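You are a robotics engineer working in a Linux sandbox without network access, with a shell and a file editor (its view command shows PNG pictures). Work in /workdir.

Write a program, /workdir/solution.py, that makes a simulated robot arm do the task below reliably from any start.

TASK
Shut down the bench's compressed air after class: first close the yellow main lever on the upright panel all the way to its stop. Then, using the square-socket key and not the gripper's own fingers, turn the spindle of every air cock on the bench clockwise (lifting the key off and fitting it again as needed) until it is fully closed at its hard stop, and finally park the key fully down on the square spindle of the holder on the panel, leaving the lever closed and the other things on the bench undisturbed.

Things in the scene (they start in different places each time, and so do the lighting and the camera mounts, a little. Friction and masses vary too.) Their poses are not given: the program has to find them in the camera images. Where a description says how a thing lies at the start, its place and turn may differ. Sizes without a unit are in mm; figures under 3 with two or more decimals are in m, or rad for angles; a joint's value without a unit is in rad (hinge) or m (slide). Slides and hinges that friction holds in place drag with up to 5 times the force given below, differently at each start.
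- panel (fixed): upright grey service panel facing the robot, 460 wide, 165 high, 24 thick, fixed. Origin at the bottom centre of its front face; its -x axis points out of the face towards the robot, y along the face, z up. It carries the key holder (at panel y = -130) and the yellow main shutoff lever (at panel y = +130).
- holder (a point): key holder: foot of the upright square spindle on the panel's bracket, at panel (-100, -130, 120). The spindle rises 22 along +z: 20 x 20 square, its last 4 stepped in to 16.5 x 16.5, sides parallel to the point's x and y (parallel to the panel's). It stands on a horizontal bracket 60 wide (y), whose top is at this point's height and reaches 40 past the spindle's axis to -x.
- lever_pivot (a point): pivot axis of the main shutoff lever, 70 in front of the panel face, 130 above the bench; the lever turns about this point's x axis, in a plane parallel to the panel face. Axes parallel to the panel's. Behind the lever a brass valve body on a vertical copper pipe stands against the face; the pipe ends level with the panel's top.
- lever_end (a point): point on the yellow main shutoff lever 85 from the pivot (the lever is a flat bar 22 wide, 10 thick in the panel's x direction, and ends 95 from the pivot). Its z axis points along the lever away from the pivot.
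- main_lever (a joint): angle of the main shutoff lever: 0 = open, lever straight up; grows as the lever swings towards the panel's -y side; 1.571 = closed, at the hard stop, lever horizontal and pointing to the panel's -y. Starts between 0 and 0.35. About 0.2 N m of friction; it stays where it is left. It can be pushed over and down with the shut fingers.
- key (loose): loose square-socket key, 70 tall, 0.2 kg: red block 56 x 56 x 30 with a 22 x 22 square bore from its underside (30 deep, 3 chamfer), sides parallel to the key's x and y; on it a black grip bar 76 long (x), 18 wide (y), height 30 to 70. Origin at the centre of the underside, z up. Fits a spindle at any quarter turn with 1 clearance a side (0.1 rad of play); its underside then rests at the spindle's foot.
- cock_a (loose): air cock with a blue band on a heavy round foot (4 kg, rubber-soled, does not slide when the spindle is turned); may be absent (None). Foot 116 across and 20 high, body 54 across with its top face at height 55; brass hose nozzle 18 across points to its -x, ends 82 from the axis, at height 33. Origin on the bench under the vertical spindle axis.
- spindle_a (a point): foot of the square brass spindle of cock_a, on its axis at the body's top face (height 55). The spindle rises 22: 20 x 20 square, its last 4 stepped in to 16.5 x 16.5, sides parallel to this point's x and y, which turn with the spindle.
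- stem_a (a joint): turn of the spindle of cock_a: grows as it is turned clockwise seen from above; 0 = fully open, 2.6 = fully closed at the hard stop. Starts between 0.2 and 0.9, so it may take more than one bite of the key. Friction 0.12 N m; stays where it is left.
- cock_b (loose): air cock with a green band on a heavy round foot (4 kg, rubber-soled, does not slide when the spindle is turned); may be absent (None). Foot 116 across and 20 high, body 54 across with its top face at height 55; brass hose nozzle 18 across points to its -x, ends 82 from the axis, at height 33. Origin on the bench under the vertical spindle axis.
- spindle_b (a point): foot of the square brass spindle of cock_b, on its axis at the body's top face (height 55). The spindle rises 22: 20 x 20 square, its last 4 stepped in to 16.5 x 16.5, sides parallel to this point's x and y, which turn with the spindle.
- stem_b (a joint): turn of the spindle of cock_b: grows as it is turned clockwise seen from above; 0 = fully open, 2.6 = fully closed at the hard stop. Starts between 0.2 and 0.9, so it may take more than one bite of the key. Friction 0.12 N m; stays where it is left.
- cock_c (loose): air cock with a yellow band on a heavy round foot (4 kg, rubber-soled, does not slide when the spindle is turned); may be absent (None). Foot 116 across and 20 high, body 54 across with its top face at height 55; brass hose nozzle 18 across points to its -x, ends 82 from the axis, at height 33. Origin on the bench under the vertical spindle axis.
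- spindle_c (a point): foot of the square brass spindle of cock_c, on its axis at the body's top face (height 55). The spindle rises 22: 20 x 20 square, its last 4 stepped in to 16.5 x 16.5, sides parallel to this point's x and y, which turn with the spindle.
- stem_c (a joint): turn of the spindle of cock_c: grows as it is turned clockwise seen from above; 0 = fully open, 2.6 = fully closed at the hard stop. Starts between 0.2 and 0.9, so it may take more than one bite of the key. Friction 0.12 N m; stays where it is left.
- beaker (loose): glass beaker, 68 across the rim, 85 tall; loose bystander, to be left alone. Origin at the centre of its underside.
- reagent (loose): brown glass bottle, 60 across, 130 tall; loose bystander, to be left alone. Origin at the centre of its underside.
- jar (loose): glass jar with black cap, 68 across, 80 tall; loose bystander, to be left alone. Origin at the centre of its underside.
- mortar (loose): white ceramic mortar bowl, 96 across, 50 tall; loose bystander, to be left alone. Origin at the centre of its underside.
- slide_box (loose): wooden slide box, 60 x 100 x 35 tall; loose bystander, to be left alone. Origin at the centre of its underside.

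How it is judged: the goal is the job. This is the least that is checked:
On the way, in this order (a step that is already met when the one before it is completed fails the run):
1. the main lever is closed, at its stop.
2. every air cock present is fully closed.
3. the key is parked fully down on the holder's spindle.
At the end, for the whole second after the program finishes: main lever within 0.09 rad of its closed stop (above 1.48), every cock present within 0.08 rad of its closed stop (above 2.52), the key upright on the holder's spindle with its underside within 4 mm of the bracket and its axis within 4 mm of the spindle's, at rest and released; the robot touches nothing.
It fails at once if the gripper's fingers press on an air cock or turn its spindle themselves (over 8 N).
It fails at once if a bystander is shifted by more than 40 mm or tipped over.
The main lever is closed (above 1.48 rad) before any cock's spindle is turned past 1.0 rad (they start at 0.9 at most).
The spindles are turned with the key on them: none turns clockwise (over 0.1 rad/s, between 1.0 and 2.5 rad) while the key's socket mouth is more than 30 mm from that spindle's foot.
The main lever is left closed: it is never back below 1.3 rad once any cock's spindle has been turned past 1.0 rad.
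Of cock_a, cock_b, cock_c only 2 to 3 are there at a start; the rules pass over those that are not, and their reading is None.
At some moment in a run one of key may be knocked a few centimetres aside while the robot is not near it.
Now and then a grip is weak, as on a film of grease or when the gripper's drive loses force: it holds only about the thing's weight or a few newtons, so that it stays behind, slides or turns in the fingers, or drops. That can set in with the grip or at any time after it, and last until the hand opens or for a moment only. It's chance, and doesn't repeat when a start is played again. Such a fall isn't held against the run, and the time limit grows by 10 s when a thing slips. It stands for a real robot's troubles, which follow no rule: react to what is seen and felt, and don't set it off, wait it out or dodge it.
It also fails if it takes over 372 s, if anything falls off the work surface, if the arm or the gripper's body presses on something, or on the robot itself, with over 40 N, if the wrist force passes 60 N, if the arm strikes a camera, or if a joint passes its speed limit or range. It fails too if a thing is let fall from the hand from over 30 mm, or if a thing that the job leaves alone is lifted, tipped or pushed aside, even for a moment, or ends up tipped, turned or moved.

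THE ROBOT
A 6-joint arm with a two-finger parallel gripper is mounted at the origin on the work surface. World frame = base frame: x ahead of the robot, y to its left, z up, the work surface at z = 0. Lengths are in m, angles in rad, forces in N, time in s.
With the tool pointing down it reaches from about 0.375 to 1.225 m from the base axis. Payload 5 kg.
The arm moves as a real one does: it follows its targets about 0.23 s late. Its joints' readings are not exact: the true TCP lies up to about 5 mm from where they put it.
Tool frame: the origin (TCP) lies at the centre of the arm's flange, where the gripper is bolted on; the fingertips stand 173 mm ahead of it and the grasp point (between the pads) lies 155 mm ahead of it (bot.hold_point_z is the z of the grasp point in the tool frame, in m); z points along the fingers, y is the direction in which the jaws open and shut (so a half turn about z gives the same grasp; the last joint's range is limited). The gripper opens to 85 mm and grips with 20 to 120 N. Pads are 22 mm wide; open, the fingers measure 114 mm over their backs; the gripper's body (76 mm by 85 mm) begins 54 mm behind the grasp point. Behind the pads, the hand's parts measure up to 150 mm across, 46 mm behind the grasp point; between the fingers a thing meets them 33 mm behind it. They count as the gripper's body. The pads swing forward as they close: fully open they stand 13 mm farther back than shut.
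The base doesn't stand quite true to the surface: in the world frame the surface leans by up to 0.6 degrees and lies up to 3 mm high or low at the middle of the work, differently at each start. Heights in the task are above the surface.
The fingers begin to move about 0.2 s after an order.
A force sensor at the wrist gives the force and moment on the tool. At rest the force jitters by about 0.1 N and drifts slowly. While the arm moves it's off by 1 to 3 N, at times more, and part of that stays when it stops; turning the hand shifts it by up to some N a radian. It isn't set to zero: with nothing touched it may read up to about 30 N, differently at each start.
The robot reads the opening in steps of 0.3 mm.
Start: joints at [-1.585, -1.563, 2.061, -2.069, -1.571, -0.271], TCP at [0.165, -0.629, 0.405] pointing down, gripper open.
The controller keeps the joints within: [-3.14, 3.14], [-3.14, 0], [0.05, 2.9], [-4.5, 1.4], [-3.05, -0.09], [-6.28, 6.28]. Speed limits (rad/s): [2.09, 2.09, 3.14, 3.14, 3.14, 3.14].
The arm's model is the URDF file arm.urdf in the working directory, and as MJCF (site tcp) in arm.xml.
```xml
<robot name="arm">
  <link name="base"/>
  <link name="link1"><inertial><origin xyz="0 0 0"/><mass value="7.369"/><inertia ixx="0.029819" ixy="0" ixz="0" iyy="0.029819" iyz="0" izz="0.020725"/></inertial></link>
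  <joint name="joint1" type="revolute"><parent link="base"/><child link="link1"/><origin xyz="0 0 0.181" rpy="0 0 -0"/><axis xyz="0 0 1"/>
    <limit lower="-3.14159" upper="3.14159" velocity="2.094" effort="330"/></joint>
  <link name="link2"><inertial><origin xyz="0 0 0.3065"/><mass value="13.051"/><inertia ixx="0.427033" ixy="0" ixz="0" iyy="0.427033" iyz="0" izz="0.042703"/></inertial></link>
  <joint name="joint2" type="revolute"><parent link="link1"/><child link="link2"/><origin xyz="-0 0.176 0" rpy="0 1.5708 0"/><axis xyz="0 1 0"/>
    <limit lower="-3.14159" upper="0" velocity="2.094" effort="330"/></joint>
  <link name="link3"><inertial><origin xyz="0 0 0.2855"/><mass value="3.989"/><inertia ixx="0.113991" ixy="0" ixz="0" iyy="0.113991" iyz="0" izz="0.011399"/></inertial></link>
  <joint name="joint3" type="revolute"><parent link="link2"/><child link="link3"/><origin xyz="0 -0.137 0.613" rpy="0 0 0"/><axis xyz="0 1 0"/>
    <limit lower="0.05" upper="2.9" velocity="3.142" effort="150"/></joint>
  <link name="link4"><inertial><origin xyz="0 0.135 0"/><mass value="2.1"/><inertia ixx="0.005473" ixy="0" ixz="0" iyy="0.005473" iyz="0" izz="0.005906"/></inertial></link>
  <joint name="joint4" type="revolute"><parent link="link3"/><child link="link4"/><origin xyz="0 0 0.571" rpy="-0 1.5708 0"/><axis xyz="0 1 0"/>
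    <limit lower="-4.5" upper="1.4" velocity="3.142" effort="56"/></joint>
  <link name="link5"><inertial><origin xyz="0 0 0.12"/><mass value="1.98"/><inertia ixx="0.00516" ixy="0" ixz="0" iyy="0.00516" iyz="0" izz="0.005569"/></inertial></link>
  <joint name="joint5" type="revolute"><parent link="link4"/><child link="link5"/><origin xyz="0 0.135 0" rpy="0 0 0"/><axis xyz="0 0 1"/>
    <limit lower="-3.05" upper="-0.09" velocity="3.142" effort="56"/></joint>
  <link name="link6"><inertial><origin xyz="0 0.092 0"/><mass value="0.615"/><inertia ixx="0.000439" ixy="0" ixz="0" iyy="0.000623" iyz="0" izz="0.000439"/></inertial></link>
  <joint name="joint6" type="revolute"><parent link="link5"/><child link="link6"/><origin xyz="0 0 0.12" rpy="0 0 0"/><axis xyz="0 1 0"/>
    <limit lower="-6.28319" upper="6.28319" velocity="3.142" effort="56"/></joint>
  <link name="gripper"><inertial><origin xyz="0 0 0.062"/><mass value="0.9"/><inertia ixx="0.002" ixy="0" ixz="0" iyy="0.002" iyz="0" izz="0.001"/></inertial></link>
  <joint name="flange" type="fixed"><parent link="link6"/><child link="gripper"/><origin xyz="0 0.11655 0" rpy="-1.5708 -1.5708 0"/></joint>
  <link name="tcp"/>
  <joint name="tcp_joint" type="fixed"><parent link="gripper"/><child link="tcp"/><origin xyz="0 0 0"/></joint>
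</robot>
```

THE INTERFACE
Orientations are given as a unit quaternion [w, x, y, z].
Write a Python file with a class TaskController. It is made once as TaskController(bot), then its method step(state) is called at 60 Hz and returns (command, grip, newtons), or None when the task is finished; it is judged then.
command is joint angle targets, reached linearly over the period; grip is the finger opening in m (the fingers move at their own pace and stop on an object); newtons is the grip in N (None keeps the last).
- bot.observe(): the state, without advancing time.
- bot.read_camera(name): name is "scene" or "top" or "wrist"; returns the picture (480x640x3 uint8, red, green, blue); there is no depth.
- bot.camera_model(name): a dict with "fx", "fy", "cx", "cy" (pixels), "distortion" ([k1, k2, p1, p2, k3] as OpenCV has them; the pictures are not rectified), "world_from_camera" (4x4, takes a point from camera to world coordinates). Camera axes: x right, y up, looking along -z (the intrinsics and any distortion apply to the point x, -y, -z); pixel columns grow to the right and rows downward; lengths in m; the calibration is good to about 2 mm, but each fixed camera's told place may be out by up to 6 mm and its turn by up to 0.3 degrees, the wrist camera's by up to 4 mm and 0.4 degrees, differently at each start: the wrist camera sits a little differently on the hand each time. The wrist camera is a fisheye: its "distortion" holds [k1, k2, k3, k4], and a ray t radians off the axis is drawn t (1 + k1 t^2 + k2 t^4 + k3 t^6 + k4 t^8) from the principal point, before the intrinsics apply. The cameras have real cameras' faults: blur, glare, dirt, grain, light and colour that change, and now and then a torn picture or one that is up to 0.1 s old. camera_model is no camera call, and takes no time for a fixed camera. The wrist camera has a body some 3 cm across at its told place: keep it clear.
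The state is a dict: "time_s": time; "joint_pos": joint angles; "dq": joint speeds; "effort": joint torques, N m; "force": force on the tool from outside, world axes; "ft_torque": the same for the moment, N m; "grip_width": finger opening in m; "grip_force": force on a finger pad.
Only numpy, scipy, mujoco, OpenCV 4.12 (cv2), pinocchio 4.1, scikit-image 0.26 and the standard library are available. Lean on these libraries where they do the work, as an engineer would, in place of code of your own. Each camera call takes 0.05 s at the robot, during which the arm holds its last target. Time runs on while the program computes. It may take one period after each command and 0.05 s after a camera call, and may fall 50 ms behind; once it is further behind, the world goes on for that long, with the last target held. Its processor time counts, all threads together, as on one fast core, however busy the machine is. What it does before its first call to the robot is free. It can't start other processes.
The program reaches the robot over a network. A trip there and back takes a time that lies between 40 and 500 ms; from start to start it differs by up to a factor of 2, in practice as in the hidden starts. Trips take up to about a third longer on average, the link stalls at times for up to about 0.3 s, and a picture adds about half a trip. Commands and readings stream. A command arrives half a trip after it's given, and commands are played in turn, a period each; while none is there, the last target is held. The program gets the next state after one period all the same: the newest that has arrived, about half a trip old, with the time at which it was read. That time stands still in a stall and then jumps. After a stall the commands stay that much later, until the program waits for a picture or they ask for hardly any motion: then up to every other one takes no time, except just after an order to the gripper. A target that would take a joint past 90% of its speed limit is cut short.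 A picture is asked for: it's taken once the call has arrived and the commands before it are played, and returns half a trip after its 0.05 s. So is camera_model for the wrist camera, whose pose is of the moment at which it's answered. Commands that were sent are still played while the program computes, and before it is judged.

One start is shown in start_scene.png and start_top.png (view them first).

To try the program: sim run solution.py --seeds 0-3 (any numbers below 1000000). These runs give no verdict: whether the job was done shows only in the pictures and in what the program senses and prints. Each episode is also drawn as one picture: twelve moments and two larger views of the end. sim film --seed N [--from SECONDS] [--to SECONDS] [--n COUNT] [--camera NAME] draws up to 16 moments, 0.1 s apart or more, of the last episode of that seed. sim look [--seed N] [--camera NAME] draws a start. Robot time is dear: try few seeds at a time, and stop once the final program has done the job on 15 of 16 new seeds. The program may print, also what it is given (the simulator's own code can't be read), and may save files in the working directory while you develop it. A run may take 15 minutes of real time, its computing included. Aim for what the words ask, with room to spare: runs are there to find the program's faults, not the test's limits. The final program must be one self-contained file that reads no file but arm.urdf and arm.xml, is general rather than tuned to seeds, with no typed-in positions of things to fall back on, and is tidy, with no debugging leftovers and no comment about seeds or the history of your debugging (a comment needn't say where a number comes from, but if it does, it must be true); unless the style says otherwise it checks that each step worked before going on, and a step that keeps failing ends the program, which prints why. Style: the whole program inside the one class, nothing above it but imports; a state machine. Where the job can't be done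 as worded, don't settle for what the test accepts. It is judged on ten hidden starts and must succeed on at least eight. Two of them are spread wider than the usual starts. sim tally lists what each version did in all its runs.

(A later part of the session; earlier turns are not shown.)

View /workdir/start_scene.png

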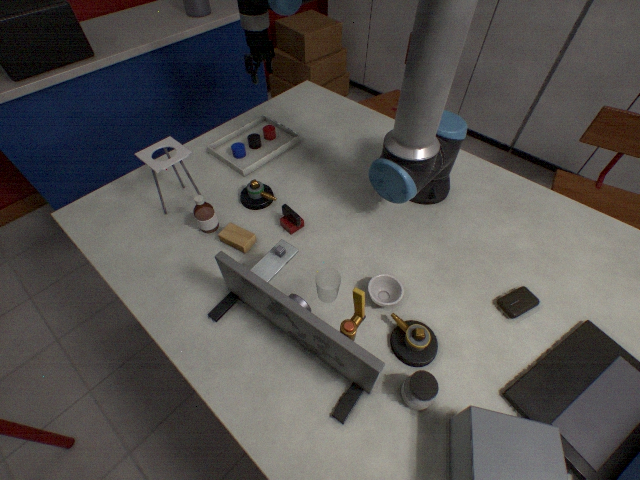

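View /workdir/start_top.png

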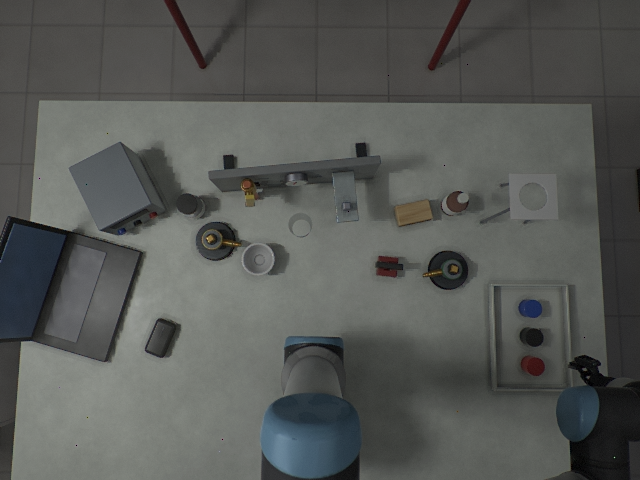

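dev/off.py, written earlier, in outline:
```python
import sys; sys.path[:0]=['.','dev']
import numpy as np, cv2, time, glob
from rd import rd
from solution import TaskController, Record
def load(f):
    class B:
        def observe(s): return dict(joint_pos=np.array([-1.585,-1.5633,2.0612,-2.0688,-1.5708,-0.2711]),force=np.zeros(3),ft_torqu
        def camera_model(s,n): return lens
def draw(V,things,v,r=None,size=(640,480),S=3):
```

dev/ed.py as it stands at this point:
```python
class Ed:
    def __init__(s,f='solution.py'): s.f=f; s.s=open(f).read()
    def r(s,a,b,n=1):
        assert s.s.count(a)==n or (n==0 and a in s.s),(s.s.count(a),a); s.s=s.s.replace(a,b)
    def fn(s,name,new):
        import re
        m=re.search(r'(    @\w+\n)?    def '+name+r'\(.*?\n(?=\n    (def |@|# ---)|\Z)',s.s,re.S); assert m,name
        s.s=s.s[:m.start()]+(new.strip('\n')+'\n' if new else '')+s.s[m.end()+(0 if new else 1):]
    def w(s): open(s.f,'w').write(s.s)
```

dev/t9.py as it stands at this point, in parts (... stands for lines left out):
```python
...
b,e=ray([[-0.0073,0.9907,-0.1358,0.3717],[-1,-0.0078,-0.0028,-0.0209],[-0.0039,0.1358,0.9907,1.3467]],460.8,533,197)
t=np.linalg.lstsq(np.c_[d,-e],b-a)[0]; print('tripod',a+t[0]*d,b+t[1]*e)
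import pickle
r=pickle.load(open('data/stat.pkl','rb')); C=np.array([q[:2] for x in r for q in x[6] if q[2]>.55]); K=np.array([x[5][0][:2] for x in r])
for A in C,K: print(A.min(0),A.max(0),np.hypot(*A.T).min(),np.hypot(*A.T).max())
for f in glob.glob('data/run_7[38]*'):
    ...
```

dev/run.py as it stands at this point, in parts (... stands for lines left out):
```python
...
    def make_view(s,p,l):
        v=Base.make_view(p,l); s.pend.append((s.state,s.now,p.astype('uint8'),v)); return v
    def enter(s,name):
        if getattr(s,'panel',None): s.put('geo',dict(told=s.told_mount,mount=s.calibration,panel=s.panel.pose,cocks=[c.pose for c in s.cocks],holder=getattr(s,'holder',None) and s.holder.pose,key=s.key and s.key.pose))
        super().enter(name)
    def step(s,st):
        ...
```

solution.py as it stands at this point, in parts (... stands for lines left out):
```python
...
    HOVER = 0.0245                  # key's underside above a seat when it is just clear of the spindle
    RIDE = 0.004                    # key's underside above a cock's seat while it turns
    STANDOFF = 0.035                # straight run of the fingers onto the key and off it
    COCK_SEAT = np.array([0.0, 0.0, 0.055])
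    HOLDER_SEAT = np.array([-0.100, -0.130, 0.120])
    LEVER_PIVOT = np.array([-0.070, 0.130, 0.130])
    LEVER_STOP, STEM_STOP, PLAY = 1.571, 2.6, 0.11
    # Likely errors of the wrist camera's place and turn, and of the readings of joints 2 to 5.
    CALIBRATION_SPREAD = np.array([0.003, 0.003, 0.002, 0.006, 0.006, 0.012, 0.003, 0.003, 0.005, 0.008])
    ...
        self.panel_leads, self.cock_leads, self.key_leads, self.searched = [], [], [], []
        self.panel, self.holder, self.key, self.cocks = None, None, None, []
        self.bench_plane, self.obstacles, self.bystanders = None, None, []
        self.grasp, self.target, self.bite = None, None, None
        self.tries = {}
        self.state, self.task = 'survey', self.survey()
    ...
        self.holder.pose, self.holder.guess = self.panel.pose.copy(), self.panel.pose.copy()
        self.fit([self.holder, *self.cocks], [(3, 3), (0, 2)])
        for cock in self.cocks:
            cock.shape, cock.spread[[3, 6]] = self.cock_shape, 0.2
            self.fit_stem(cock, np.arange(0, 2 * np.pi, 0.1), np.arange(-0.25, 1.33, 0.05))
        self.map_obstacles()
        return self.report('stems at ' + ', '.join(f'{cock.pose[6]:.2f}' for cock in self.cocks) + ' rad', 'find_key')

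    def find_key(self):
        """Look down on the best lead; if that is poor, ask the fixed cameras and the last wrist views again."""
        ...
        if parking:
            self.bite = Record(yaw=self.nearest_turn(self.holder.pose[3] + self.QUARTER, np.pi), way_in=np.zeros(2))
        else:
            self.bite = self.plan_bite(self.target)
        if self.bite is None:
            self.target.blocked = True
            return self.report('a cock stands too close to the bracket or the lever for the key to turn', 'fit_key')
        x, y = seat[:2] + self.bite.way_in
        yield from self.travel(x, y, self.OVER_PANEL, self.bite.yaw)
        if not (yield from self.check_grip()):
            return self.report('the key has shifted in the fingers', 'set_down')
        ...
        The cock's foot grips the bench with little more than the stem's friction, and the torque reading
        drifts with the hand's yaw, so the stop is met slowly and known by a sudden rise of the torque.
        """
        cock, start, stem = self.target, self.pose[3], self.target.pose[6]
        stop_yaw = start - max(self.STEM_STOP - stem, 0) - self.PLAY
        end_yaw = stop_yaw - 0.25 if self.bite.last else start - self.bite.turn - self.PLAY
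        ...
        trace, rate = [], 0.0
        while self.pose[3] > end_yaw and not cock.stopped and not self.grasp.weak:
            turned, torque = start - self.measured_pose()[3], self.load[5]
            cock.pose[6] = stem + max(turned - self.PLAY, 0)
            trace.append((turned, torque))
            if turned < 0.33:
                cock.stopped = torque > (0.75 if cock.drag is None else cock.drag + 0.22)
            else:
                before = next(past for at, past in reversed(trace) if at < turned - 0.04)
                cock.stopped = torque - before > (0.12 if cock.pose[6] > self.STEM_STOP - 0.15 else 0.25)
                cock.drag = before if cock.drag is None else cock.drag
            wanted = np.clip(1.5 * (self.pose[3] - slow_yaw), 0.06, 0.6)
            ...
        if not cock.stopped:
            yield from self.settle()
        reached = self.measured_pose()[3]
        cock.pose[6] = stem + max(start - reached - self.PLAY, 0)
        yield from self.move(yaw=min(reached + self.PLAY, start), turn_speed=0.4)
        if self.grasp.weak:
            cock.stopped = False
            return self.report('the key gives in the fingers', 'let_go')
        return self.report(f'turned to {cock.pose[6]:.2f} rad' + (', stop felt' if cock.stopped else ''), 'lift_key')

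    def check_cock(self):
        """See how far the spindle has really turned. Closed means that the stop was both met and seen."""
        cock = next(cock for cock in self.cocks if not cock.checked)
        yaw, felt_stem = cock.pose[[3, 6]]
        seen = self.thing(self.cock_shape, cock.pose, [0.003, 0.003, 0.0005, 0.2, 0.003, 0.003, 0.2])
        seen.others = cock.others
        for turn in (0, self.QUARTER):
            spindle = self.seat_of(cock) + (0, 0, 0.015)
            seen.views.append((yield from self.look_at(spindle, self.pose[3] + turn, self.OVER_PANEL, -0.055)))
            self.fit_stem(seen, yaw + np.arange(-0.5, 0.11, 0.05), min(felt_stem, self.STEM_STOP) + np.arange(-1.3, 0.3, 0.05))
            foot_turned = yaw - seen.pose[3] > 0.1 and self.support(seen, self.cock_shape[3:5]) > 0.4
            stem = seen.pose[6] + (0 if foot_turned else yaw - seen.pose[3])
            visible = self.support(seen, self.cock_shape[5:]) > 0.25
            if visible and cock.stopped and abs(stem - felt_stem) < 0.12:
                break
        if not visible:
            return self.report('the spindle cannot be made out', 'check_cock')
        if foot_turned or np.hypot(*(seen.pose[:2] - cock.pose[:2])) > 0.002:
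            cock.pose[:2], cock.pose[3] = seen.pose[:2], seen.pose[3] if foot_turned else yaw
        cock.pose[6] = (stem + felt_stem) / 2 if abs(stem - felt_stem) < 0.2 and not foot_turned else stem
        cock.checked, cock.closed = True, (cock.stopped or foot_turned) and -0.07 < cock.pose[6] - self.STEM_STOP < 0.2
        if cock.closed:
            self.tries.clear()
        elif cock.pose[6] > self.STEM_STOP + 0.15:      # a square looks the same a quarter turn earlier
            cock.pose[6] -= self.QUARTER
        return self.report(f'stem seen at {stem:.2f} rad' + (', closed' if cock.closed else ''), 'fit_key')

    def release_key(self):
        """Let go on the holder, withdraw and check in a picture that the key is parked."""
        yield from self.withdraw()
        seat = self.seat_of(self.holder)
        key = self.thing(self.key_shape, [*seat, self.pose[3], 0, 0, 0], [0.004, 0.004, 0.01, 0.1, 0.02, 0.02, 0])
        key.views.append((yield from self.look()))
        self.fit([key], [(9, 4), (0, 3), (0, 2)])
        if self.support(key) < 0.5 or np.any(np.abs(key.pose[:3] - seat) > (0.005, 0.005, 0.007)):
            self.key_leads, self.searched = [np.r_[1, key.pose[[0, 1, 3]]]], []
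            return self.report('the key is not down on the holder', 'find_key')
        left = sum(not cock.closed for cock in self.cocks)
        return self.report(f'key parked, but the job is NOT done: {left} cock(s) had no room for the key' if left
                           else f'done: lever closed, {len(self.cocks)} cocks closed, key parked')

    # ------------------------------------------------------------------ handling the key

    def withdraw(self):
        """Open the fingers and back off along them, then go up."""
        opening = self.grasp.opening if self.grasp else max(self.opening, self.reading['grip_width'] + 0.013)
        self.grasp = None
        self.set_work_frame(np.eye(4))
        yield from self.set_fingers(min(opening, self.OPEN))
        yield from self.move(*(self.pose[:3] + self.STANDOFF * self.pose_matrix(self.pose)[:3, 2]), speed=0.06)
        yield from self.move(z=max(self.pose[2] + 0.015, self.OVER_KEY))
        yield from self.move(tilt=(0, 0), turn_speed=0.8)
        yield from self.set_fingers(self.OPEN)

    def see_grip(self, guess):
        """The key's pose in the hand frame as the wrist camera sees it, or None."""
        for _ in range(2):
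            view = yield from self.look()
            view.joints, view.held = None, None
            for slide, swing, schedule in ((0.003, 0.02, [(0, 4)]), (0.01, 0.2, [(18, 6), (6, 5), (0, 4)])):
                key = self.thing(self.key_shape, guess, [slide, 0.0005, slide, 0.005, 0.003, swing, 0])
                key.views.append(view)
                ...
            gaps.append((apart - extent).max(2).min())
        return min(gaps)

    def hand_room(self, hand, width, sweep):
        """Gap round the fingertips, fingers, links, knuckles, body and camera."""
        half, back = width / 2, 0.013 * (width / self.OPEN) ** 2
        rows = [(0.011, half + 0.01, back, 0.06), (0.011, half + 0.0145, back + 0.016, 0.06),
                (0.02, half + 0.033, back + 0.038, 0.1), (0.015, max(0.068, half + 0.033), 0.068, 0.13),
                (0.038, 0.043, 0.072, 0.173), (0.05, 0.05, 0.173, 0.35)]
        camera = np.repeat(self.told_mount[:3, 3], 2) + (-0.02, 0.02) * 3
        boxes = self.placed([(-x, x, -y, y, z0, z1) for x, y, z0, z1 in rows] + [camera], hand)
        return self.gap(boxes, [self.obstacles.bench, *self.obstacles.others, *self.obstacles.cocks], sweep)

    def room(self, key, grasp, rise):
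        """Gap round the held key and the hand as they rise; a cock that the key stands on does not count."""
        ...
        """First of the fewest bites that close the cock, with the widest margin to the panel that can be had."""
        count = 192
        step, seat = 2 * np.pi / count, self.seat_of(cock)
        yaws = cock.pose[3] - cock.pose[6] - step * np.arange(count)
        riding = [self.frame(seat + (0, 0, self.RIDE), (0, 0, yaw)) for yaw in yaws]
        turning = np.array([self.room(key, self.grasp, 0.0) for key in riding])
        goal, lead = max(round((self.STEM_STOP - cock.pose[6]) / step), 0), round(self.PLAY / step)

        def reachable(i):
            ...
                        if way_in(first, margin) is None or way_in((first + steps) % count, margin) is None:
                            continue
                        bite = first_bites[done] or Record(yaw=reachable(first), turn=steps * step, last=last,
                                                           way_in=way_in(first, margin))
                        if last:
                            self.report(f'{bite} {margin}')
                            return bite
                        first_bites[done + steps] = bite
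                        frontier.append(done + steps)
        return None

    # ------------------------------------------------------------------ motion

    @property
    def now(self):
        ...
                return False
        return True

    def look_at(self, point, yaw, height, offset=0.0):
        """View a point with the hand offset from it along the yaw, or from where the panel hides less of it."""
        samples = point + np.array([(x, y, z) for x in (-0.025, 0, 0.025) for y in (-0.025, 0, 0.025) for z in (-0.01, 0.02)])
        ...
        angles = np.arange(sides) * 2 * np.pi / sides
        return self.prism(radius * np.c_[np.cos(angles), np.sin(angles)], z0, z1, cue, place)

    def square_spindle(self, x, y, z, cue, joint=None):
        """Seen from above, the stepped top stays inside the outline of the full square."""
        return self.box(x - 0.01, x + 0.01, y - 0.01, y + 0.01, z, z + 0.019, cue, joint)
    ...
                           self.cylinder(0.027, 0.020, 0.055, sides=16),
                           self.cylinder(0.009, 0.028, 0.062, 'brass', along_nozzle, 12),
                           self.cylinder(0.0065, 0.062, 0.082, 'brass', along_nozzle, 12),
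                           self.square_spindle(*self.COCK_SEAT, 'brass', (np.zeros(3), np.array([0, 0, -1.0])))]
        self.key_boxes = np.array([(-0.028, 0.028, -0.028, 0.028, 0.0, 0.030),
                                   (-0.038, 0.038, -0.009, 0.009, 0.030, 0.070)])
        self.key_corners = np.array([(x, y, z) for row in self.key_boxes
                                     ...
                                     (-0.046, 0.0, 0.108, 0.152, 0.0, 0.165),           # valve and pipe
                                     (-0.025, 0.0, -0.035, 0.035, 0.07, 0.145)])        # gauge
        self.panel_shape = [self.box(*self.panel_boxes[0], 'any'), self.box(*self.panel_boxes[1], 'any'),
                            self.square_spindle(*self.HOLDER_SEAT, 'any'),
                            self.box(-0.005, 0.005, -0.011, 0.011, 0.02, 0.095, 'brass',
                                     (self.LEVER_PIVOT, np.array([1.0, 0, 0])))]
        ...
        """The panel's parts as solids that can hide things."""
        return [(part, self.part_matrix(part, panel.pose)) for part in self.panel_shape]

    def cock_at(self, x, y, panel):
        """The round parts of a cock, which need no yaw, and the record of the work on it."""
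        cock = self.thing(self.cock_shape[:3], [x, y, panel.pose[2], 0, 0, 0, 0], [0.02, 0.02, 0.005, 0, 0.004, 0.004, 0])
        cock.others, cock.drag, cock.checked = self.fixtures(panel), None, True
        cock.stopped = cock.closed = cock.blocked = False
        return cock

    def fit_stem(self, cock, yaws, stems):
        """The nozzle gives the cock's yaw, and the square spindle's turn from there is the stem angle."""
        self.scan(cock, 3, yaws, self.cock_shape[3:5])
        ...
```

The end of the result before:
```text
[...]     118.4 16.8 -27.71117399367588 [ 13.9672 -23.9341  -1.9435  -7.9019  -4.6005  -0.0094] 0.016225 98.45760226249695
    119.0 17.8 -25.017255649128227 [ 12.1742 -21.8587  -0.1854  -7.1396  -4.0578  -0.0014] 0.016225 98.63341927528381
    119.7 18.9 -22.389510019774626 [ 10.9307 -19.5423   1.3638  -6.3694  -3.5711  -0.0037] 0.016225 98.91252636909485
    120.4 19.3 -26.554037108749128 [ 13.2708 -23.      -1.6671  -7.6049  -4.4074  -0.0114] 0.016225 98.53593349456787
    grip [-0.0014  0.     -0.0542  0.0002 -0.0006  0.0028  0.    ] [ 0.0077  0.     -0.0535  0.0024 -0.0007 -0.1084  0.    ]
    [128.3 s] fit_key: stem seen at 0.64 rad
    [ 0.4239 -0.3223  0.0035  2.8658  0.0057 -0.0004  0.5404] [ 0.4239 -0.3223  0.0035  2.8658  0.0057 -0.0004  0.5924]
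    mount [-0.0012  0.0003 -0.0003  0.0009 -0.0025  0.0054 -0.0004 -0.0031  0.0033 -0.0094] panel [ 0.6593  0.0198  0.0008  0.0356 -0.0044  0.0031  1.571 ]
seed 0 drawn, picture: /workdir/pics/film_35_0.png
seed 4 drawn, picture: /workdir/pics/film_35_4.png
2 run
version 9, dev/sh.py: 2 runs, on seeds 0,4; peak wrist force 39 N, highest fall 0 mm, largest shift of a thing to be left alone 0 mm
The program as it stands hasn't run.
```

```bash
cd /workdir && cat > dev/b5.py <<'E'
from off import *
f='data/run_9203536381.pkl'; V=load(f); d=rd(f); g=V.geo; V.panel=V.thing(V.panel_shape,g['panel'],[0]*7)
c0=next(x[0]['cocks'] for x in d['geo'] if x[0]['cocks'])[0]; print(c0); N=V.cock_shape[3:5]; ims=[]
for v in [v for v in V.views if v.state=='check_cock']:
    out=[]
    for yaws,sp in (([c0[3]],0),(c0[3]+np.arange(-.5,.11,.05),.2)):
        s=V.thing(V.cock_shape,c0,[.003,.003,.0005,sp,.003,.003,.2]); s.others=V.fixtures(V.panel); s.views=[v]
        V.fit_stem(s,yaws,c0[6]+np.arange(-1.3,.3,.05)); out+=[s.pose[3]-c0[3],s.pose[6]+c0[3]-s.pose[3],V.support(s,N),V.support(s,V.cock_shape[5:]),1e3*np.hypot(*(s.pose-c0)[:2])]
    print(round(v.t),np.round(out,2)); ims.append(draw(V,[s],v,60,(400,400)))
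sheet('m1.png',ims[:12],4)
E
python dev/b5.py
```

View /workdir/m1.png

```text
[ 0.5653 -0.0671  0.0038  2.3733 -0.0008  0.0039  0.8571]
105 [ 0.    0.71  0.    0.85  1.5  -0.49  0.71  0.    0.85  1.5 ]
118 [ 0.    0.88  0.4   0.57  0.71 -0.02  0.89  0.35  0.57  0.73]
120 [ 0.    1.02  0.45  0.7   0.31 -0.01  1.    0.38  0.7   0.27]
132 [ 0.    1.05  0.48  0.68  0.31 -0.    1.04  0.5   0.7   0.34]
134 [0.   0.83 0.15 0.82 0.54 0.03 0.82 0.22 0.85 0.59]
144 [0.   0.76 0.15 0.82 0.62 0.03 0.73 0.22 0.82 0.73]
149 [0.   0.99 0.1  0.78 0.76 0.07 1.   0.12 0.78 0.78]
160 [ 0.    0.83  0.4   0.57  0.76 -0.02  0.86  0.4   0.52  0.73]
163 [0.   1.   0.38 0.7  0.3  0.01 0.99 0.42 0.7  0.19]
175 [0.   0.78 0.18 0.85 0.61 0.03 0.76 0.2  0.85 0.65]
178 [0.   0.94 0.1  0.8  0.52 0.04 0.94 0.15 0.8  0.54]
189 [0.   0.75 0.12 0.85 0.67 0.04 0.73 0.2  0.85 0.78]
194 [0.   1.   0.1  0.8  0.66 0.04 1.   0.12 0.82 0.72]
205 [ 0.    0.98  0.4   0.72  0.72 -0.02  1.01  0.38  0.72  0.74]
208 [0.   1.06 0.45 0.65 0.37 0.01 1.03 0.52 0.65 0.28]
```

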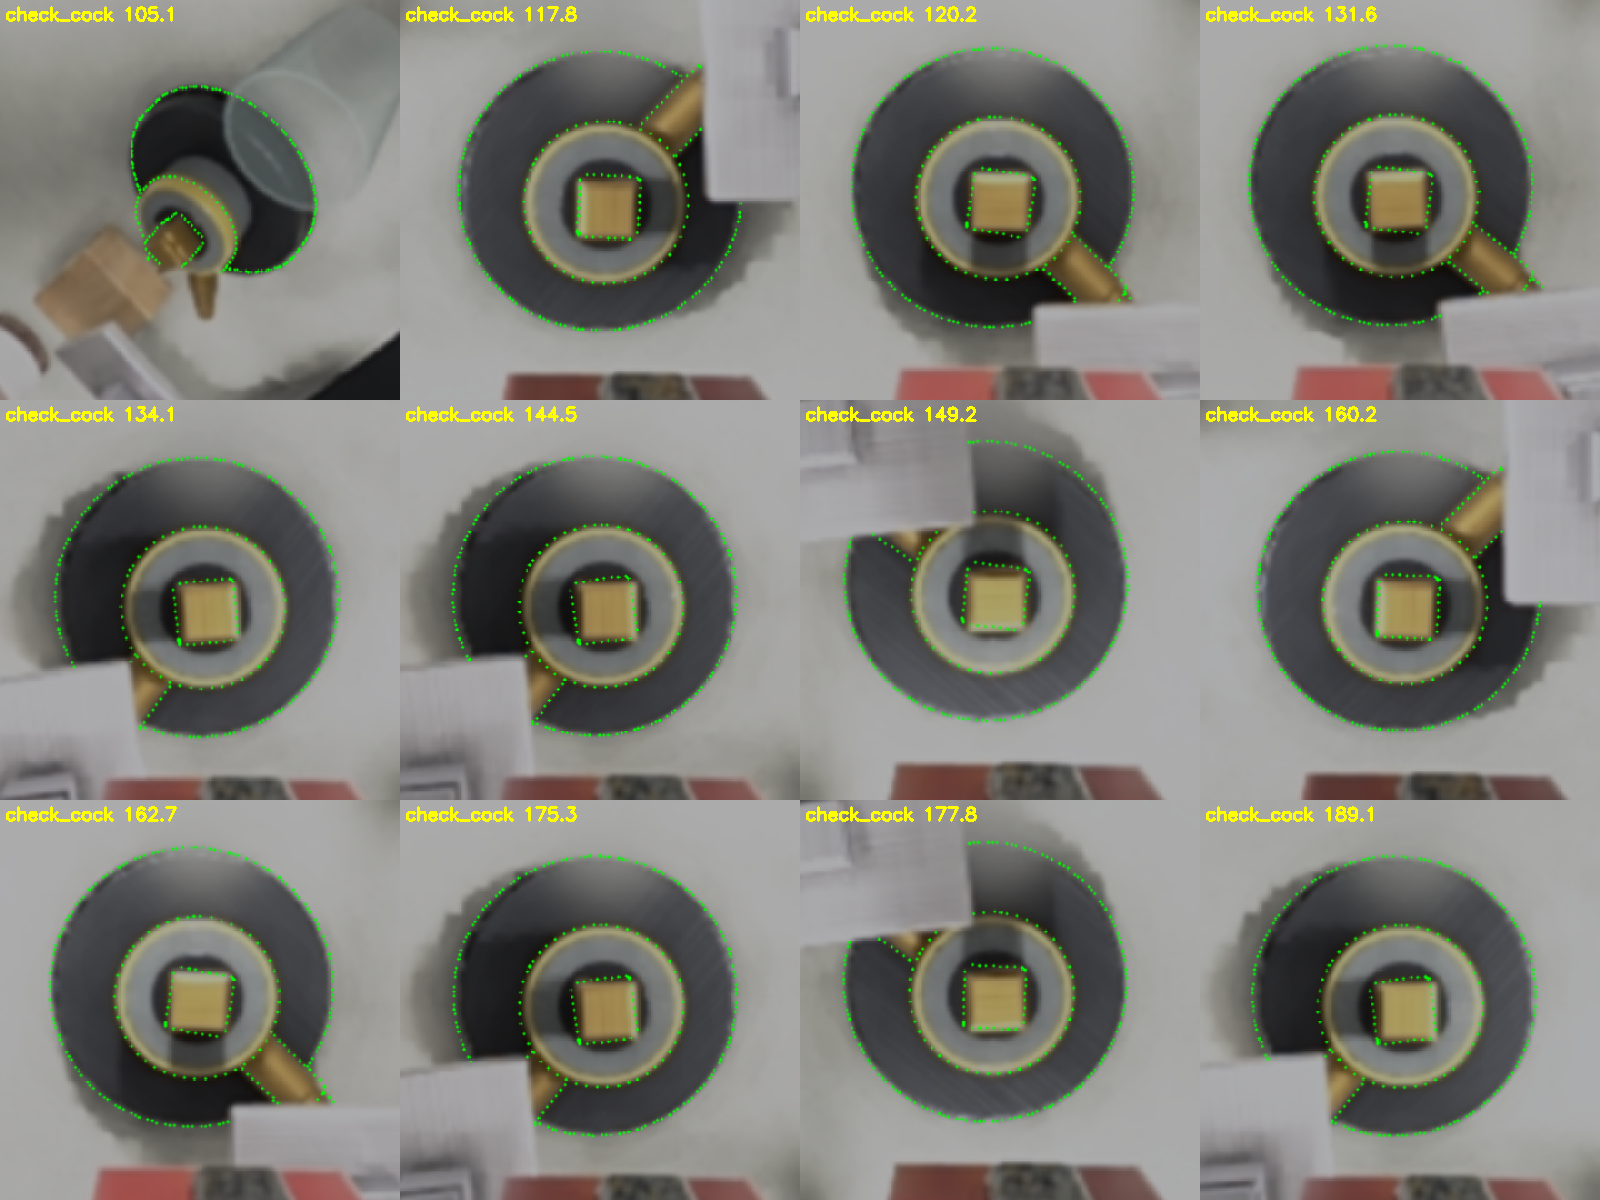

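```bash
cd /workdir && cat > dev/b6.py <<'E'
from off import *
def sq(V,pose,v):
    st=np.arange(-.018,.0181,.0005); x,y=np.meshgrid(st,st,indexing='ij')
    P=V.apply(np.linalg.inv(V.camera_pose(v))@V.pose_matrix(pose),np.stack([x,y,np.full_like(x,.074)],-1))
    r,g,b=cv2.split(cv2.remap(v.image,V.project(v.lens,P).astype(np.float32),None,cv2.INTER_LINEAR))
    o=[]
    for c in ((r-b)/(r+b+.3),r-b,r+g):
        c=cv2.GaussianBlur(c,(0,0),1)
        s=cv2.Scharr(c,-1,0,1)+1j*cv2.Scharr(c,-1,1,0); s=s[np.hypot(x,y)<.016]
        z=np.sum(s**4/(abs(s)**2+1e-9))/np.sum(abs(s)**2); o.append(z)
    return np.array(o)
for f in sorted(glob.glob('data/run_*.pkl'))[1:]:
    V=load(f); d=rd(f); C=next((x[0]['cocks'] for x in d['geo'] if x[0]['cocks']),[]); print(f)
    for c in C:
        near=lambda v:v.lens is V.wrist_lens and np.hypot(*(V.camera_pose(v)[:2,3]-c[:2]))<.075
        ang=lambda z,ref:(-np.angle(z)/4-ref+np.pi/4)%(np.pi/2)-np.pi/4+ref
        Z=[sq(V,c,v) for v in V.views if near(v) and v.state=='measure_cocks'][:3]
        if Z: print('  fit',round(c[6],2),'sum',ang(np.sum(Z,0),c[6]).round(2),'each',np.round([ang(z,c[6]) for z in Z],2).T.tolist(),np.abs(Z).mean(0).round(2))
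        Z=[sq(V,c,v) for v in V.views if near(v) and v.state=='check_cock']
        if Z: print('     check',np.round([ang(z,2.6) for z in Z],2).T.tolist(),np.abs(Z).mean(0).round(2))
E
python dev/b6.py
```

```text
data/run_7365235561.pkl
data/run_7365370961.pkl
data/run_7842960967.pkl
  fit 0.7 sum [0.74 0.74 0.73] each [[0.74], [0.74], [0.73]] [0.66 0.74 0.76]
     check [[2.6500000953674316], [2.6600000858306885], [2.6700000762939453]] [0.72 0.74 0.68]
data/run_7843000400.pkl
  fit 0.69 sum [0.7  0.71 0.71] each [[0.7], [0.71], [0.71]] [0.61 0.65 0.66]
     check [[2.430000066757202, 2.5899999141693115], [2.430000066757202, 2.5999999046325684], [2.4200000762939453, 2.630000114440918]] [0.59 0.6  0.68]
     check [[2.5999999046325684], [2.5999999046325684], [2.5799999237060547]] [0.66 0.68 0.38]
data/run_7843134685.pkl
  fit 0.37 sum [0.38 0.39 0.35] each [[0.38], [0.39], [0.35]] [0.66 0.75 0.69]
     check [[3.0299999713897705], [3.0299999713897705], [3.009999990463257]] [0.72 0.74 0.67]
     check [[2.5899999141693115], [2.5899999141693115], [2.5999999046325684]] [0.62 0.68 0.6 ]
data/run_7843261446.pkl
  fit 0.72 sum [0.68 0.69 0.7 ] each [[0.68], [0.69], [0.7]] [0.66 0.75 0.8 ]
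     check [[2.3299999237060547, 2.7699999809265137, 2.2799999713897705, 2.7799999713897705], [2.3399999141693115, 2.7699999809265137, 2.2799999713897705, 2.7899999618530273], [2.3499999046325684, 2.7699999809265137, 2.2799999713897705, 2.799999952316284]] [0.62 0.71 0.76]
data/run_8691045182.pkl
  fit 0.83 sum [0.85 0.86 0.87] each [[0.85], [0.86], [0.87]] [0.65 0.71 0.7 ]
data/run_8691124251.pkl
data/run_8691198884.pkl
     check [[2.3399999141693115, 2.3399999141693115, 2.559999942779541, 2.5899999141693115], [2.3399999141693115, 2.3399999141693115, 2.5799999237060547, 2.5899999141693115], [2.3299999237060547, 2.3399999141693115, 2.5999999046325684, 2.569999933242798]] [0.62 0.7  0.74]
     check [[2.609999895095825], [2.5999999046325684], [2.609999895095825]] [0.67 0.74 0.75]
data/run_8691214726.pkl
data/run_9203536381.pkl
  fit 0.86 sum [0.86 0.85 0.86] each [[0.86], [0.85], [0.86]] [0.71 0.79 0.7 ]
     check [[2.4200000762939453, 2.4200000762939453, 2.440000057220459, 2.450000047683716, 2.440000057220459, 2.4200000762939453, 2.4100000858306885, 2.4100000858306885, 2.430000066757202, 2.4200000762939453, 2.4200000762939453, 2.440000057220459, 2.440000057220459, 2.4200000762939453], [2.4200000762939453, 2.430000066757202, 2.450000047683716, 2.450000047683716, 2.430000066757202, 2.4200000762939453, 2.4100000858306885, 2.4200000762939453, 2.430000066757202, 2.4200000762939453, 2.430000066757202, 2.440000057220459, 2.430000066757202, 2.4200000762939453], [2.4200000762939453, 2.4200000762939453, 2.430000066757202, 2.450000047683716, 2.430000066757202, 2.4200000762939453, 2.4200000762939453, 2.4200000762939453, 2.430000066757202, 2.430000066757202, 2.430000066757202, 2.430000066757202, 2.4200000762939453, 2.4200000762939453]] [0.68 0.76 0.74]
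     check [[2.619999885559082], [2.619999885559082], [2.619999885559082]] [0.61 0.7  0.72]
data/run_9203609309.pkl
  fit 0.84 sum [0.84 0.85 0.87] each [[0.84], [0.85], [0.87]] [0.64 0.71 0.7 ]
     check [[2.609999895095825], [2.609999895095825], [2.5999999046325684]] [0.69 0.74 0.57]
     check [[2.5999999046325684], [2.5999999046325684], [2.5999999046325684]] [0.66 0.71 0.66]
data/run_9203643519.pkl
     check [[3.0399999618530273, 3.049999952316284, 2.5999999046325684], [3.059999942779541, 3.049999952316284, 2.5999999046325684], [3.059999942779541, 3.0399999618530273, 2.5999999046325684]] [0.71 0.75 0.71]
     check [[2.5999999046325684], [2.609999895095825], [2.5899999141693115]] [0.66 0.72 0.65]
data/run_9203661048.pkl
     check [[2.069999933242798, 2.0799999237060547, 2.569999933242798], [2.069999933242798, 2.0799999237060547, 2.5799999237060547], [2.069999933242798, 2.069999933242798, 2.5799999237060547]] [0.64 0.7  0.69]
     check [[2.5899999141693115], [2.5899999141693115], [2.5999999046325684]] [0.65 0.7  0.7 ]
data/run_9998939051.pkl
data/run_9999061656.pkl
  fit 0.59 sum [0.54 0.54 0.55] each [[0.54], [0.54], [0.55]] [0.69 0.76 0.75]
```

```bash
cd /workdir && cat > dev/e23.py <<'E'
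from ed import Ed
e=Ed()
e.fn('fit_stem','''
    def fit_nozzle(self, cock, yaws):
        """Add the nozzle to a cock's round parts; it gives the yaw from which the stem angle counts."""
        cock.shape, cock.spread[3] = self.cock_shape, 0.2
        self.scan(cock, 3, yaws, self.cock_shape[3:])
        self.fit([cock], [(0, 3), (0, 2), (0, 2)])

    def see_stem(self, cock, near):
        """The stem angle, within an eighth turn of near, from the directions of the spindle's edges; or None."""
        steps = np.arange(-0.018, 0.0181, 0.0005)
        x, y = np.meshgrid(steps, steps, indexing='ij')
        top = self.apply(self.pose_matrix(cock.pose), np.stack([x, y, np.full_like(x, 0.074)], -1))
        slopes = [np.zeros(1)]
        for view in cock.views:
            camera, corners = self.camera_pose(view), top[15::20, 15::20].reshape(-1, 3)
            if not any(self.hidden_by(*solid, corners, camera[:3, 3]).any() for solid in cock.others + self.screens(view)):
                r, _, b = cv2.split(self.colours_at(view, top))
                brass = cv2.GaussianBlur(r - b, (0, 0), 1)
                slopes.append((cv2.Scharr(brass, -1, 0, 1) + 1j * cv2.Scharr(brass, -1, 1, 0))[np.hypot(x, y) < 0.016])
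        slopes = np.concatenate(slopes)
        squareness = np.average(np.exp(4j * (np.angle(slopes) + near)), weights=np.abs(slopes) ** 2 + 1e-9)
        return near - np.angle(squareness) / 4 if len(slopes) > 1 and abs(squareness) > 0.3 else None
''')
e.fn('plan_view','''
    def colours_at(self, view, points):
        pixels = self.project(view.lens, self.apply(np.linalg.inv(self.camera_pose(view)), points))
        return cv2.remap(view.image, pixels.astype(np.float32), None, cv2.INTER_LINEAR, borderMode=cv2.BORDER_REPLICATE)

    def plan_view(self, view, height):
        """Log colours of the picture laid out on a level plane."""
        return np.log(self.colours_at(view, np.stack([self.map_x, self.map_y, np.full_like(self.map_x, height)], -1)) + 0.06)
''')
e.r("""            cock.shape, cock.spread[[3, 6]] = self.cock_shape, 0.2
            self.fit_stem(cock, np.arange(0, 2 * np.pi, 0.1), np.arange(-0.25, 1.33, 0.05))
        self.map_obstacles()
        return self.report('stems at ' + ', '.join(f'{cock.pose[6]:.2f}' for cock in self.cocks) + ' rad', 'find_key')
""","""            self.fit_nozzle(cock, np.arange(0, 2 * np.pi, 0.1))
            stem = self.see_stem(cock, self.STEM_START)
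            cock.stem, cock.checked = self.STEM_START if stem is None else stem, stem is not None
        self.map_obstacles()
        return self.report('stems at ' + ', '.join(f'{cock.stem:.2f}' for cock in self.cocks) + ' rad', 'find_key')
""")
e.r("LEVER_STOP, STEM_STOP, PLAY = 1.571, 2.6, 0.11","LEVER_STOP, STEM_START, STEM_STOP, PLAY = 1.571, 0.55, 2.6, 0.11")
e.fn('square_spindle','')
e.r("""12),
                           self.square_spindle(*self.COCK_SEAT, 'brass', (np.zeros(3), np.array([0, 0, -1.0])))]""","12)]")
e.r("self.square_spindle(*self.HOLDER_SEAT, 'any'),","self.box(*self.panel_boxes[2, :5], 0.139, 'any'),       # without its stepped top")
e.fn('cock_at','''
    def cock_at(self, x, y, panel):
        """The round parts of a cock, which need no yaw, and the record of the work on it."""
        cock = self.thing(self.cock_shape[:3], [x, y, panel.pose[2], 0, 0, 0, 0], [0.02, 0.02, 0.005, 0, 0.004, 0.004, 0])
        cock.others, cock.stem, cock.drag, cock.last_stop, cock.slides = self.fixtures(panel), 0.0, None, np.inf, 0
        cock.checked = cock.stopped = cock.closed = cock.blocked = False
        return cock
''')
e.fn('check_cock','''
    def check_cock(self):
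        """See how far the spindle has really turned. Closed means that the stop was both met and seen."""
        cock = next(cock for cock in self.cocks if not cock.checked)
        yaw, nozzle = cock.pose[3], self.cock_shape[3:]
        seen = self.thing(self.cock_shape, cock.pose, [0.003, 0.003, 0.0005, 0, 0.003, 0.003, 0])
        seen.others = cock.others
        for turn in (0, self.QUARTER):
            seen.views.append((yield from self.look_at_spindle(cock, turn)))
            in_place = self.support(seen, nozzle)
            self.fit_nozzle(seen, yaw + np.arange(-0.5, 0.11, 0.05))
            foot_turned = yaw - seen.pose[3] > 0.1 and self.support(seen, nozzle) > in_place + 0.3
            seen.pose[3] = seen.pose[3] if foot_turned else yaw
            stem = self.see_stem(seen, np.clip(cock.stem - 0.5, self.STEM_START, self.STEM_STOP - 0.5))
            if stem is not None and abs(stem - cock.stem) < 0.1:
                break
        if stem is None:
            return self.report('the spindle cannot be made out', 'check_cock')
        if foot_turned or np.hypot(*(seen.pose[:2] - cock.pose[:2])) > 0.002:
            cock.pose[[0, 1, 3]] = seen.pose[[0, 1, 3]]
        cock.stem, cock.checked = stem, True
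        if cock.stopped or foot_turned:     # a stop that is met twice at one angle outweighs the nozzle's direction
            cock.closed = stem > self.STEM_STOP - (0.25 if abs(stem - cock.last_stop) < 0.04 else 0.05)
            cock.last_stop, cock.stopped = stem, False
        if cock.closed:
            self.tries.clear()
        return self.report(f'stem seen at {stem:.2f} rad' + (', closed' if cock.closed else ''), 'fit_key')

    def slide_cock(self):
        """Make room for the key: push the cock a little way from the bracket or the lever with the key's block."""
        cock, slide = self.target, self.slide
        cock.slides += 1
        yield from self.travel(*slide.start[:2], self.OVER_PANEL, self.nearest_turn(slide.yaw))
        if not (yield from self.check_grip()):
            return self.report('the key has shifted in the fingers', 'set_down')
        yield from self.move(*slide.start[:2], tilt=(0, 0))
        yield from self.tare()
        if (yield from self.move(z=slide.start[2], speed=0.05, limit=8)):
            yield from self.tare()
            while (self.pose[:3] - slide.start) @ slide.direction < self.RUN_UP + slide.length and not self.grasp.weak:
                force = np.linalg.norm(self.load[:3])
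                if force > 46:
                    break
                self.command(self.pose + self.DT * np.r_[slide.direction * np.interp(force, (22, 36), (0.003, 0.001)), 0, 0, 0])
                yield
        moved = max((self.measured_pose()[:3] - slide.start) @ slide.direction - self.RUN_UP, 0)
        yield from self.move(*slide.start[:2], speed=0.03)
        yield from self.move(z=self.OVER_PANEL, speed=0.15)

        cock.pose[:3] += moved * slide.direction
        cock.shape, cock.guess, cock.views, cock.spread[2:4] = self.cock_shape[:3], cock.pose.copy(), [], (0.0005, 0)
        for turn in (0, 2.1, 2.1):
            cock.views.append((yield from self.look_at_spindle(cock, turn)))
            self.fit([cock], [(18, 4), (0, 3), (0, 2)])
        self.fit_nozzle(cock, cock.pose[3] + np.arange(-0.6, 0.61, 0.05))
        stem = self.see_stem(cock, cock.stem)
        cock.stem = cock.stem if stem is None else stem
        self.map_obstacles()
        return self.report(f'no room for the key to turn: slid the cock {1000 * moved:.0f} mm', 'fit_key')
''')
e.r("""            self.bite = self.plan_bite(self.target)
""","""            self.bite = self.plan_bite(self.target)
            if (self.bite is None or self.bite.margin < 0.002) and self.target.slides < 2:
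                self.slide = self.plan_slide(self.target)
                if self.slide:
                    return 'slide_cock'
""")
e.r("self.grasp, self.target, self.bite = None, None, None","self.grasp, self.target, self.bite, self.slide = None, None, None, None")
e.r("    COCK_SEAT =","    RUN_UP = 0.012                  # gap between the key and a cock before a push\n    COCK_SEAT =")
e.r("cock, start, stem = self.target, self.pose[3], self.target.pose[6]","cock, start, stem = self.target, self.pose[3], self.target.stem")
e.r("cock.pose[6] = stem + max(","cock.stem = stem + max(",2)
e.r("(0.12 if cock.pose[6] >","(0.12 if cock.stem >")
e.r("turned to {cock.pose[6]:.2f}","turned to {cock.stem:.2f}")
e.r("cock.pose[3] - cock.pose[6] - step","cock.pose[3] - cock.stem - step")
e.r("(self.STEM_STOP - cock.pose[6]) / step","(self.STEM_STOP - cock.stem) / step")
e.r("way_in=way_in(first, margin))","way_in=way_in(first, margin), margin=margin)")
e.r("                            self.report(f'{bite} {margin}')\n","")
e.r("""    # ------------------------------------------------------------------ motion
""","""    def plan_slide(self, cock):
        \"\"\"A short push that frees the cock, as low on it as there is room for, since a high push tips it.\"\"\"
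        T, seat, grasp = self.pose_matrix(cock.pose), self.seat_of(cock), self.grasp
        body, nozzle = self.placed(self.cock_boxes, T), self.placed(self.cock_boxes[-2], T)
        around = self.obstacles.others + [boxes for boxes, other in zip(self.obstacles.cocks, self.cocks) if other is not cock]

        @functools.cache
        def frees(angle, length):
            way = length * np.array([np.cos(angle), np.sin(angle), 0])
            return self.gap(body, around, way) > 0.006 and all(
                self.room(self.frame(seat + way + (0, 0, self.RIDE), (0, 0, yaw)), grasp, 0.02, None) > 0.005
                for yaw in np.arange(12) * np.pi / 6)

        for (radius, height), length in itertools.product(((0.058, 0.005), (0.027, 0.025), (0.027, 0.045)),
                                                          (0.015, 0.025, 0.035, 0.045, 0.06)):
            options = []
            for angle, side in itertools.product(np.arange(36) * np.pi / 18, (self.QUARTER, -self.QUARTER)):
                if frees(angle, length):
                    direction = np.array([np.cos(angle), np.sin(angle), 0])
                    start = cock.pose[:3] + (0, 0, height) - (radius + self.key_boxes[0, 3] + self.RUN_UP) * direction
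                    key, push = self.frame(start, (0, 0, angle + side)), (self.RUN_UP + length) * direction
                    room = min(self.room(key, grasp, 0.2), self.gap(self.placed(self.key_boxes, key), around, push),
                               self.gap(self.hand_boxes(key @ np.linalg.inv(grasp.key), grasp.width), around, push),
                               self.gap(self.placed(self.key_boxes, key), [nozzle], self.RUN_UP * direction))
                    options.append(Record(room=room, start=start, yaw=angle + side, direction=direction, length=length))
            best = max(options, key=lambda option: option.room, default=None)
            if best and best.room > 0.003:
                return best
        return None

    # ------------------------------------------------------------------ motion
""")
e.r("""    def look_at(self, point,""","""    def look_at_spindle(self, cock, turn):
        \"\"\"View a spindle from straight above the camera's way, past the held key.\"\"\"
        return (yield from self.look_at(self.seat_of(cock) + (0, 0, 0.015), self.pose[3] + turn, self.OVER_PANEL, -0.055))

    def look_at(self, point,""".replace("from straight above the camera's way, past the held key","past the held key, with the camera about straight above it"))
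e.r('''    def hand_room(self, hand, width, sweep):
        """Gap round the fingertips, fingers, links, knuckles, body and camera."""''','''    def hand_boxes(self, hand, width):
        """Boxes round the fingertips, fingers, links, knuckles, body, wrist and camera."""''')
e.r("""        boxes = self.placed([(-x, x, -y, y, z0, z1) for x, y, z0, z1 in rows] + [camera], hand)
        return self.gap(boxes, [self.obstacles.bench, *self.obstacles.others, *self.obstacles.cocks], sweep)
""","""        return self.placed([(-x, x, -y, y, z0, z1) for x, y, z0, z1 in rows] + [camera], hand)

    def hand_room(self, hand, width, sweep):
        return self.gap(self.hand_boxes(hand, width), [self.obstacles.bench, *self.obstacles.others, *self.obstacles.cocks], sweep)
""")
e.r("grasp, 0.02, None) > 0.005","grasp, 0.02) > 0.005")
e.w()
E
python dev/e23.py; sed -i 's/cocks=\[c.pose for c in s.cocks\]/cocks=[np.r_[c.pose[:6],c.stem] for c in s.cocks]/' dev/run.py; cat > dev/b7.py <<'E'
from off import *
import pickle
V=load('data/run_7843000400.pkl'); rng=np.random.default_rng(0); V.pose=np.zeros(6)
V.panel=V.thing(V.panel_shape,[0]*7,[0]*7); V.holder=V.thing(V.panel_shape,[0]*7,[0]*7); V.grasp=Record(key=V.frame((0,0,-.052)),width=.018,plain=True)
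for s,P,k,cs,sc,kk,call in pickle.load(open('data/stat.pkl','rb')):
  for rep in range(3):
    V.cocks=[Record(pose=np.array([*c,0,rng.uniform(0,6),0,0,0]),stem=rng.uniform(.2,.9)) for c in cs]; V.map_obstacles()
    for c in V.cocks:
        b=V.plan_bite(c)
        if b is None or b.margin<.002:
            t=time.time(); sl=V.plan_slide(c); print(s,c.pose[:2],b and b.margin,sl and (round(sl.room,4),sl.start[2].round(3),sl.direction[:2],sl.length),round(time.time()-t,1))
# stems from the first views
for f in sorted(glob.glob('data/run_*.pkl'))[3:]:
    V=load(f); d=rd(f); C=next((x[0]['cocks'] for x in d['geo'] if x[0]['cocks']),[]); V.panel=V.thing(V.panel_shape,V.geo['panel'],[0]*7)
    for c in C:
        k=V.thing(V.cock_shape,c,[0]*7); k.others=V.fixtures(V.panel)
        vs=[v for v in V.views if v.state=='measure_cocks' and np.hypot(*(V.hand_pose(v)[:2,3]-c[:2]))<.03]; o=[]
        for w in [vs]+[[v] for v in vs]: k.views=w; o.append(V.see_stem(k,.55) or np.nan)
        print(f[-8:],round(c[6],2),np.round(o,2))
E
python dev/b7.py
```

```text
102 [-0.106   0.0364] 0.001 (np.float64(0.005), np.float64(0.025), array([ 0.342 , -0.9397]), 0.045) 0.4
104 [-0.0877  0.0413] None None 0.3
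104 [-0.0877  0.0413] None None 0.3
104 [-0.0877  0.0413] None None 0.3
113 [-0.0974  0.0299] None None 0.6
113 [-0.0974  0.0299] None None 0.6
113 [-0.0974  0.0299] None None 0.6
125 [-0.1773 -0.1087] 0.0 (np.float64(0.0045), np.float64(0.005), array([-0.5  , -0.866]), 0.015) 0.1
125 [-0.1773 -0.1087] 0.0 (np.float64(0.0048), np.float64(0.005), array([-0.1736,  0.9848]), 0.025) 0.2
125 [-0.1773 -0.1087] 0.0 (np.float64(0.0046), np.float64(0.005), array([-0.5  , -0.866]), 0.015) 0.1
133 [-0.0879 -0.0717] None None 0.3
133 [-0.0879 -0.0717] None None 0.2
133 [-0.0879 -0.0717] None None 0.4
134 [-0.153 -0.096] None None 0.4
134 [-0.153 -0.096] None None 0.4
134 [-0.153 -0.096] None None 0.3
145 [-0.1568 -0.0985] None None 0.5
145 [-0.1568 -0.0985] None None 0.4
145 [-0.1568 -0.0985] None None 0.5
149 [-0.1132 -0.0669] None None 0.6
149 [-0.1132 -0.0669] None None 0.6
149 [-0.1132 -0.0669] None None 0.6
167 [-0.1728 -0.0879] 0.001 (np.float64(0.005), np.float64(0.025), array([-0.866, -0.5  ]), 0.015) 0.4
167 [-0.1728 -0.0879] 0.0 (np.float64(0.009), np.float64(0.005), array([-0.766 , -0.6428]), 0.015) 0.1
167 [-0.1728 -0.0879] 0.0 (np.float64(0.0045), np.float64(0.005), array([-0.766 , -0.6428]), 0.015) 0.1
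168 [-0.1035  0.0545] None None 0.4
168 [-0.1035  0.0545] None None 0.3
168 [-0.1035  0.0545] None None 0.0
169 [-0.1608 -0.0745] 0.001 (np.float64(0.0053), np.float64(0.005), array([0.1736, 0.9848]), 0.015) 0.1
169 [-0.1608 -0.0745] 0.0 (np.float64(0.005), np.float64(0.005), array([0.1736, 0.9848]), 0.015) 0.1
169 [-0.1608 -0.0745] 0.0 (np.float64(0.0045), np.float64(0.005), array([0.1736, 0.9848]), 0.015) 0.1
178 [-0.165 -0.096] 0.0 (np.float64(0.0046), np.float64(0.005), array([0.342 , 0.9397]), 0.045) 0.3
178 [-0.165 -0.096] None (np.float64(0.0032), np.float64(0.005), array([0.5  , 0.866]), 0.06) 0.3
178 [-0.165 -0.096] 0.0 (np.float64(0.0051), np.float64(0.005), array([0.342 , 0.9397]), 0.045) 0.4
182 [-0.15  -0.075] 0.0 (np.float64(0.0068), np.float64(0.005), array([0.6428, 0.766 ]), 0.025) 0.1
182 [-0.15  -0.075] 0.0 (np.float64(0.0046), np.float64(0.005), array([0.6428, 0.766 ]), 0.025) 0.1
182 [-0.15  -0.075] 0.0 (np.float64(0.0051), np.float64(0.005), array([0.6428, 0.766 ]), 0.025) 0.1
189 [-0.18   -0.1455] 0.001 (np.float64(0.0031), np.float64(0.005), array([-0.5  ,  0.866]), 0.015) 0.1
189 [-0.18   -0.1455] 0.001 (np.float64(0.0045), np.float64(0.005), array([-0.1736, -0.9848]), 0.025) 0.2
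189 [-0.18   -0.1455] 0.0 (np.float64(0.0062), np.float64(0.005), array([-0.342 ,  0.9397]), 0.015) 0.1
196 [-0.1654 -0.188 ] 0.001 (np.float64(0.0091), np.float64(0.005), array([-0.866,  0.5  ]), 0.015) 0.1
196 [-0.1654 -0.188 ] 0.001 (np.float64(0.0089), np.float64(0.005), array([-0.866,  0.5  ]), 0.015) 0.1
197 [-0.1704 -0.0789] 0.0 (np.float64(0.0051), np.float64(0.005), array([0.342 , 0.9397]), 0.015) 0.1
197 [-0.1704 -0.0789] 0.0 (np.float64(0.009), np.float64(0.005), array([0.342 , 0.9397]), 0.015) 0.1
0967.pkl 0.23 [0.24 0.25 0.23 0.24]
0967.pkl 0.62 [0.61 0.61 0.6  0.62]
0967.pkl 0.7 [0.73 0.72 0.73 0.73]
0400.pkl 0.69 [0.73 0.73 0.72 0.73]
0400.pkl 0.3 [0.34 0.34 0.34 0.36]
4685.pkl 0.37 [0.39 0.38 0.39 0.4 ]
4685.pkl 0.22 [0.22 0.21 0.22 0.21]
1446.pkl 0.72 [0.68 0.71 0.66 0.68]
1446.pkl 0.9 [0.89 0.9  0.9  0.87]
5182.pkl 0.83 [0.85 0.86 0.85 0.84]
5182.pkl 0.54 [0.54 0.55 0.54 0.53]
4251.pkl 0.38 [0.38 0.39 0.38 0.38]
4251.pkl 0.22 [0.23 0.24 0.23 0.22]
8884.pkl 0.71 [0.69 0.7  0.65 0.7 ]
8884.pkl 0.9 [0.89 0.9  0.9  0.89]
4726.pkl 0.24 [0.23 0.23 0.23 0.23]
4726.pkl 0.84 [0.85 0.83 0.86 0.86]
6381.pkl 0.86 [0.85 0.85 0.86 0.86]
6381.pkl 0.34 [0.33 0.34 0.34 0.32]
9309.pkl 0.84 [0.85 0.86 0.85 0.84]
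9309.pkl 0.54 [0.54 0.54 0.54 0.53]
3519.pkl 0.39 [0.38 0.39 0.39 0.38]
3519.pkl 0.22 [0.23 0.23 0.23 0.22]
1048.pkl 0.7 [0.68 0.68 0.69 0.68]
1048.pkl 0.63 [0.63 0.63 0.63 0.63]
9051.pkl 0.63 [0.65 0.65 0.65 0.64]
9051.pkl 0.47 [0.46 0.47 0.44 0.46]
1656.pkl 0.59 [0.55 0.55 0.55 0.54]
1656.pkl 0.54 [0.57 0.57 0.58 0.56]
```

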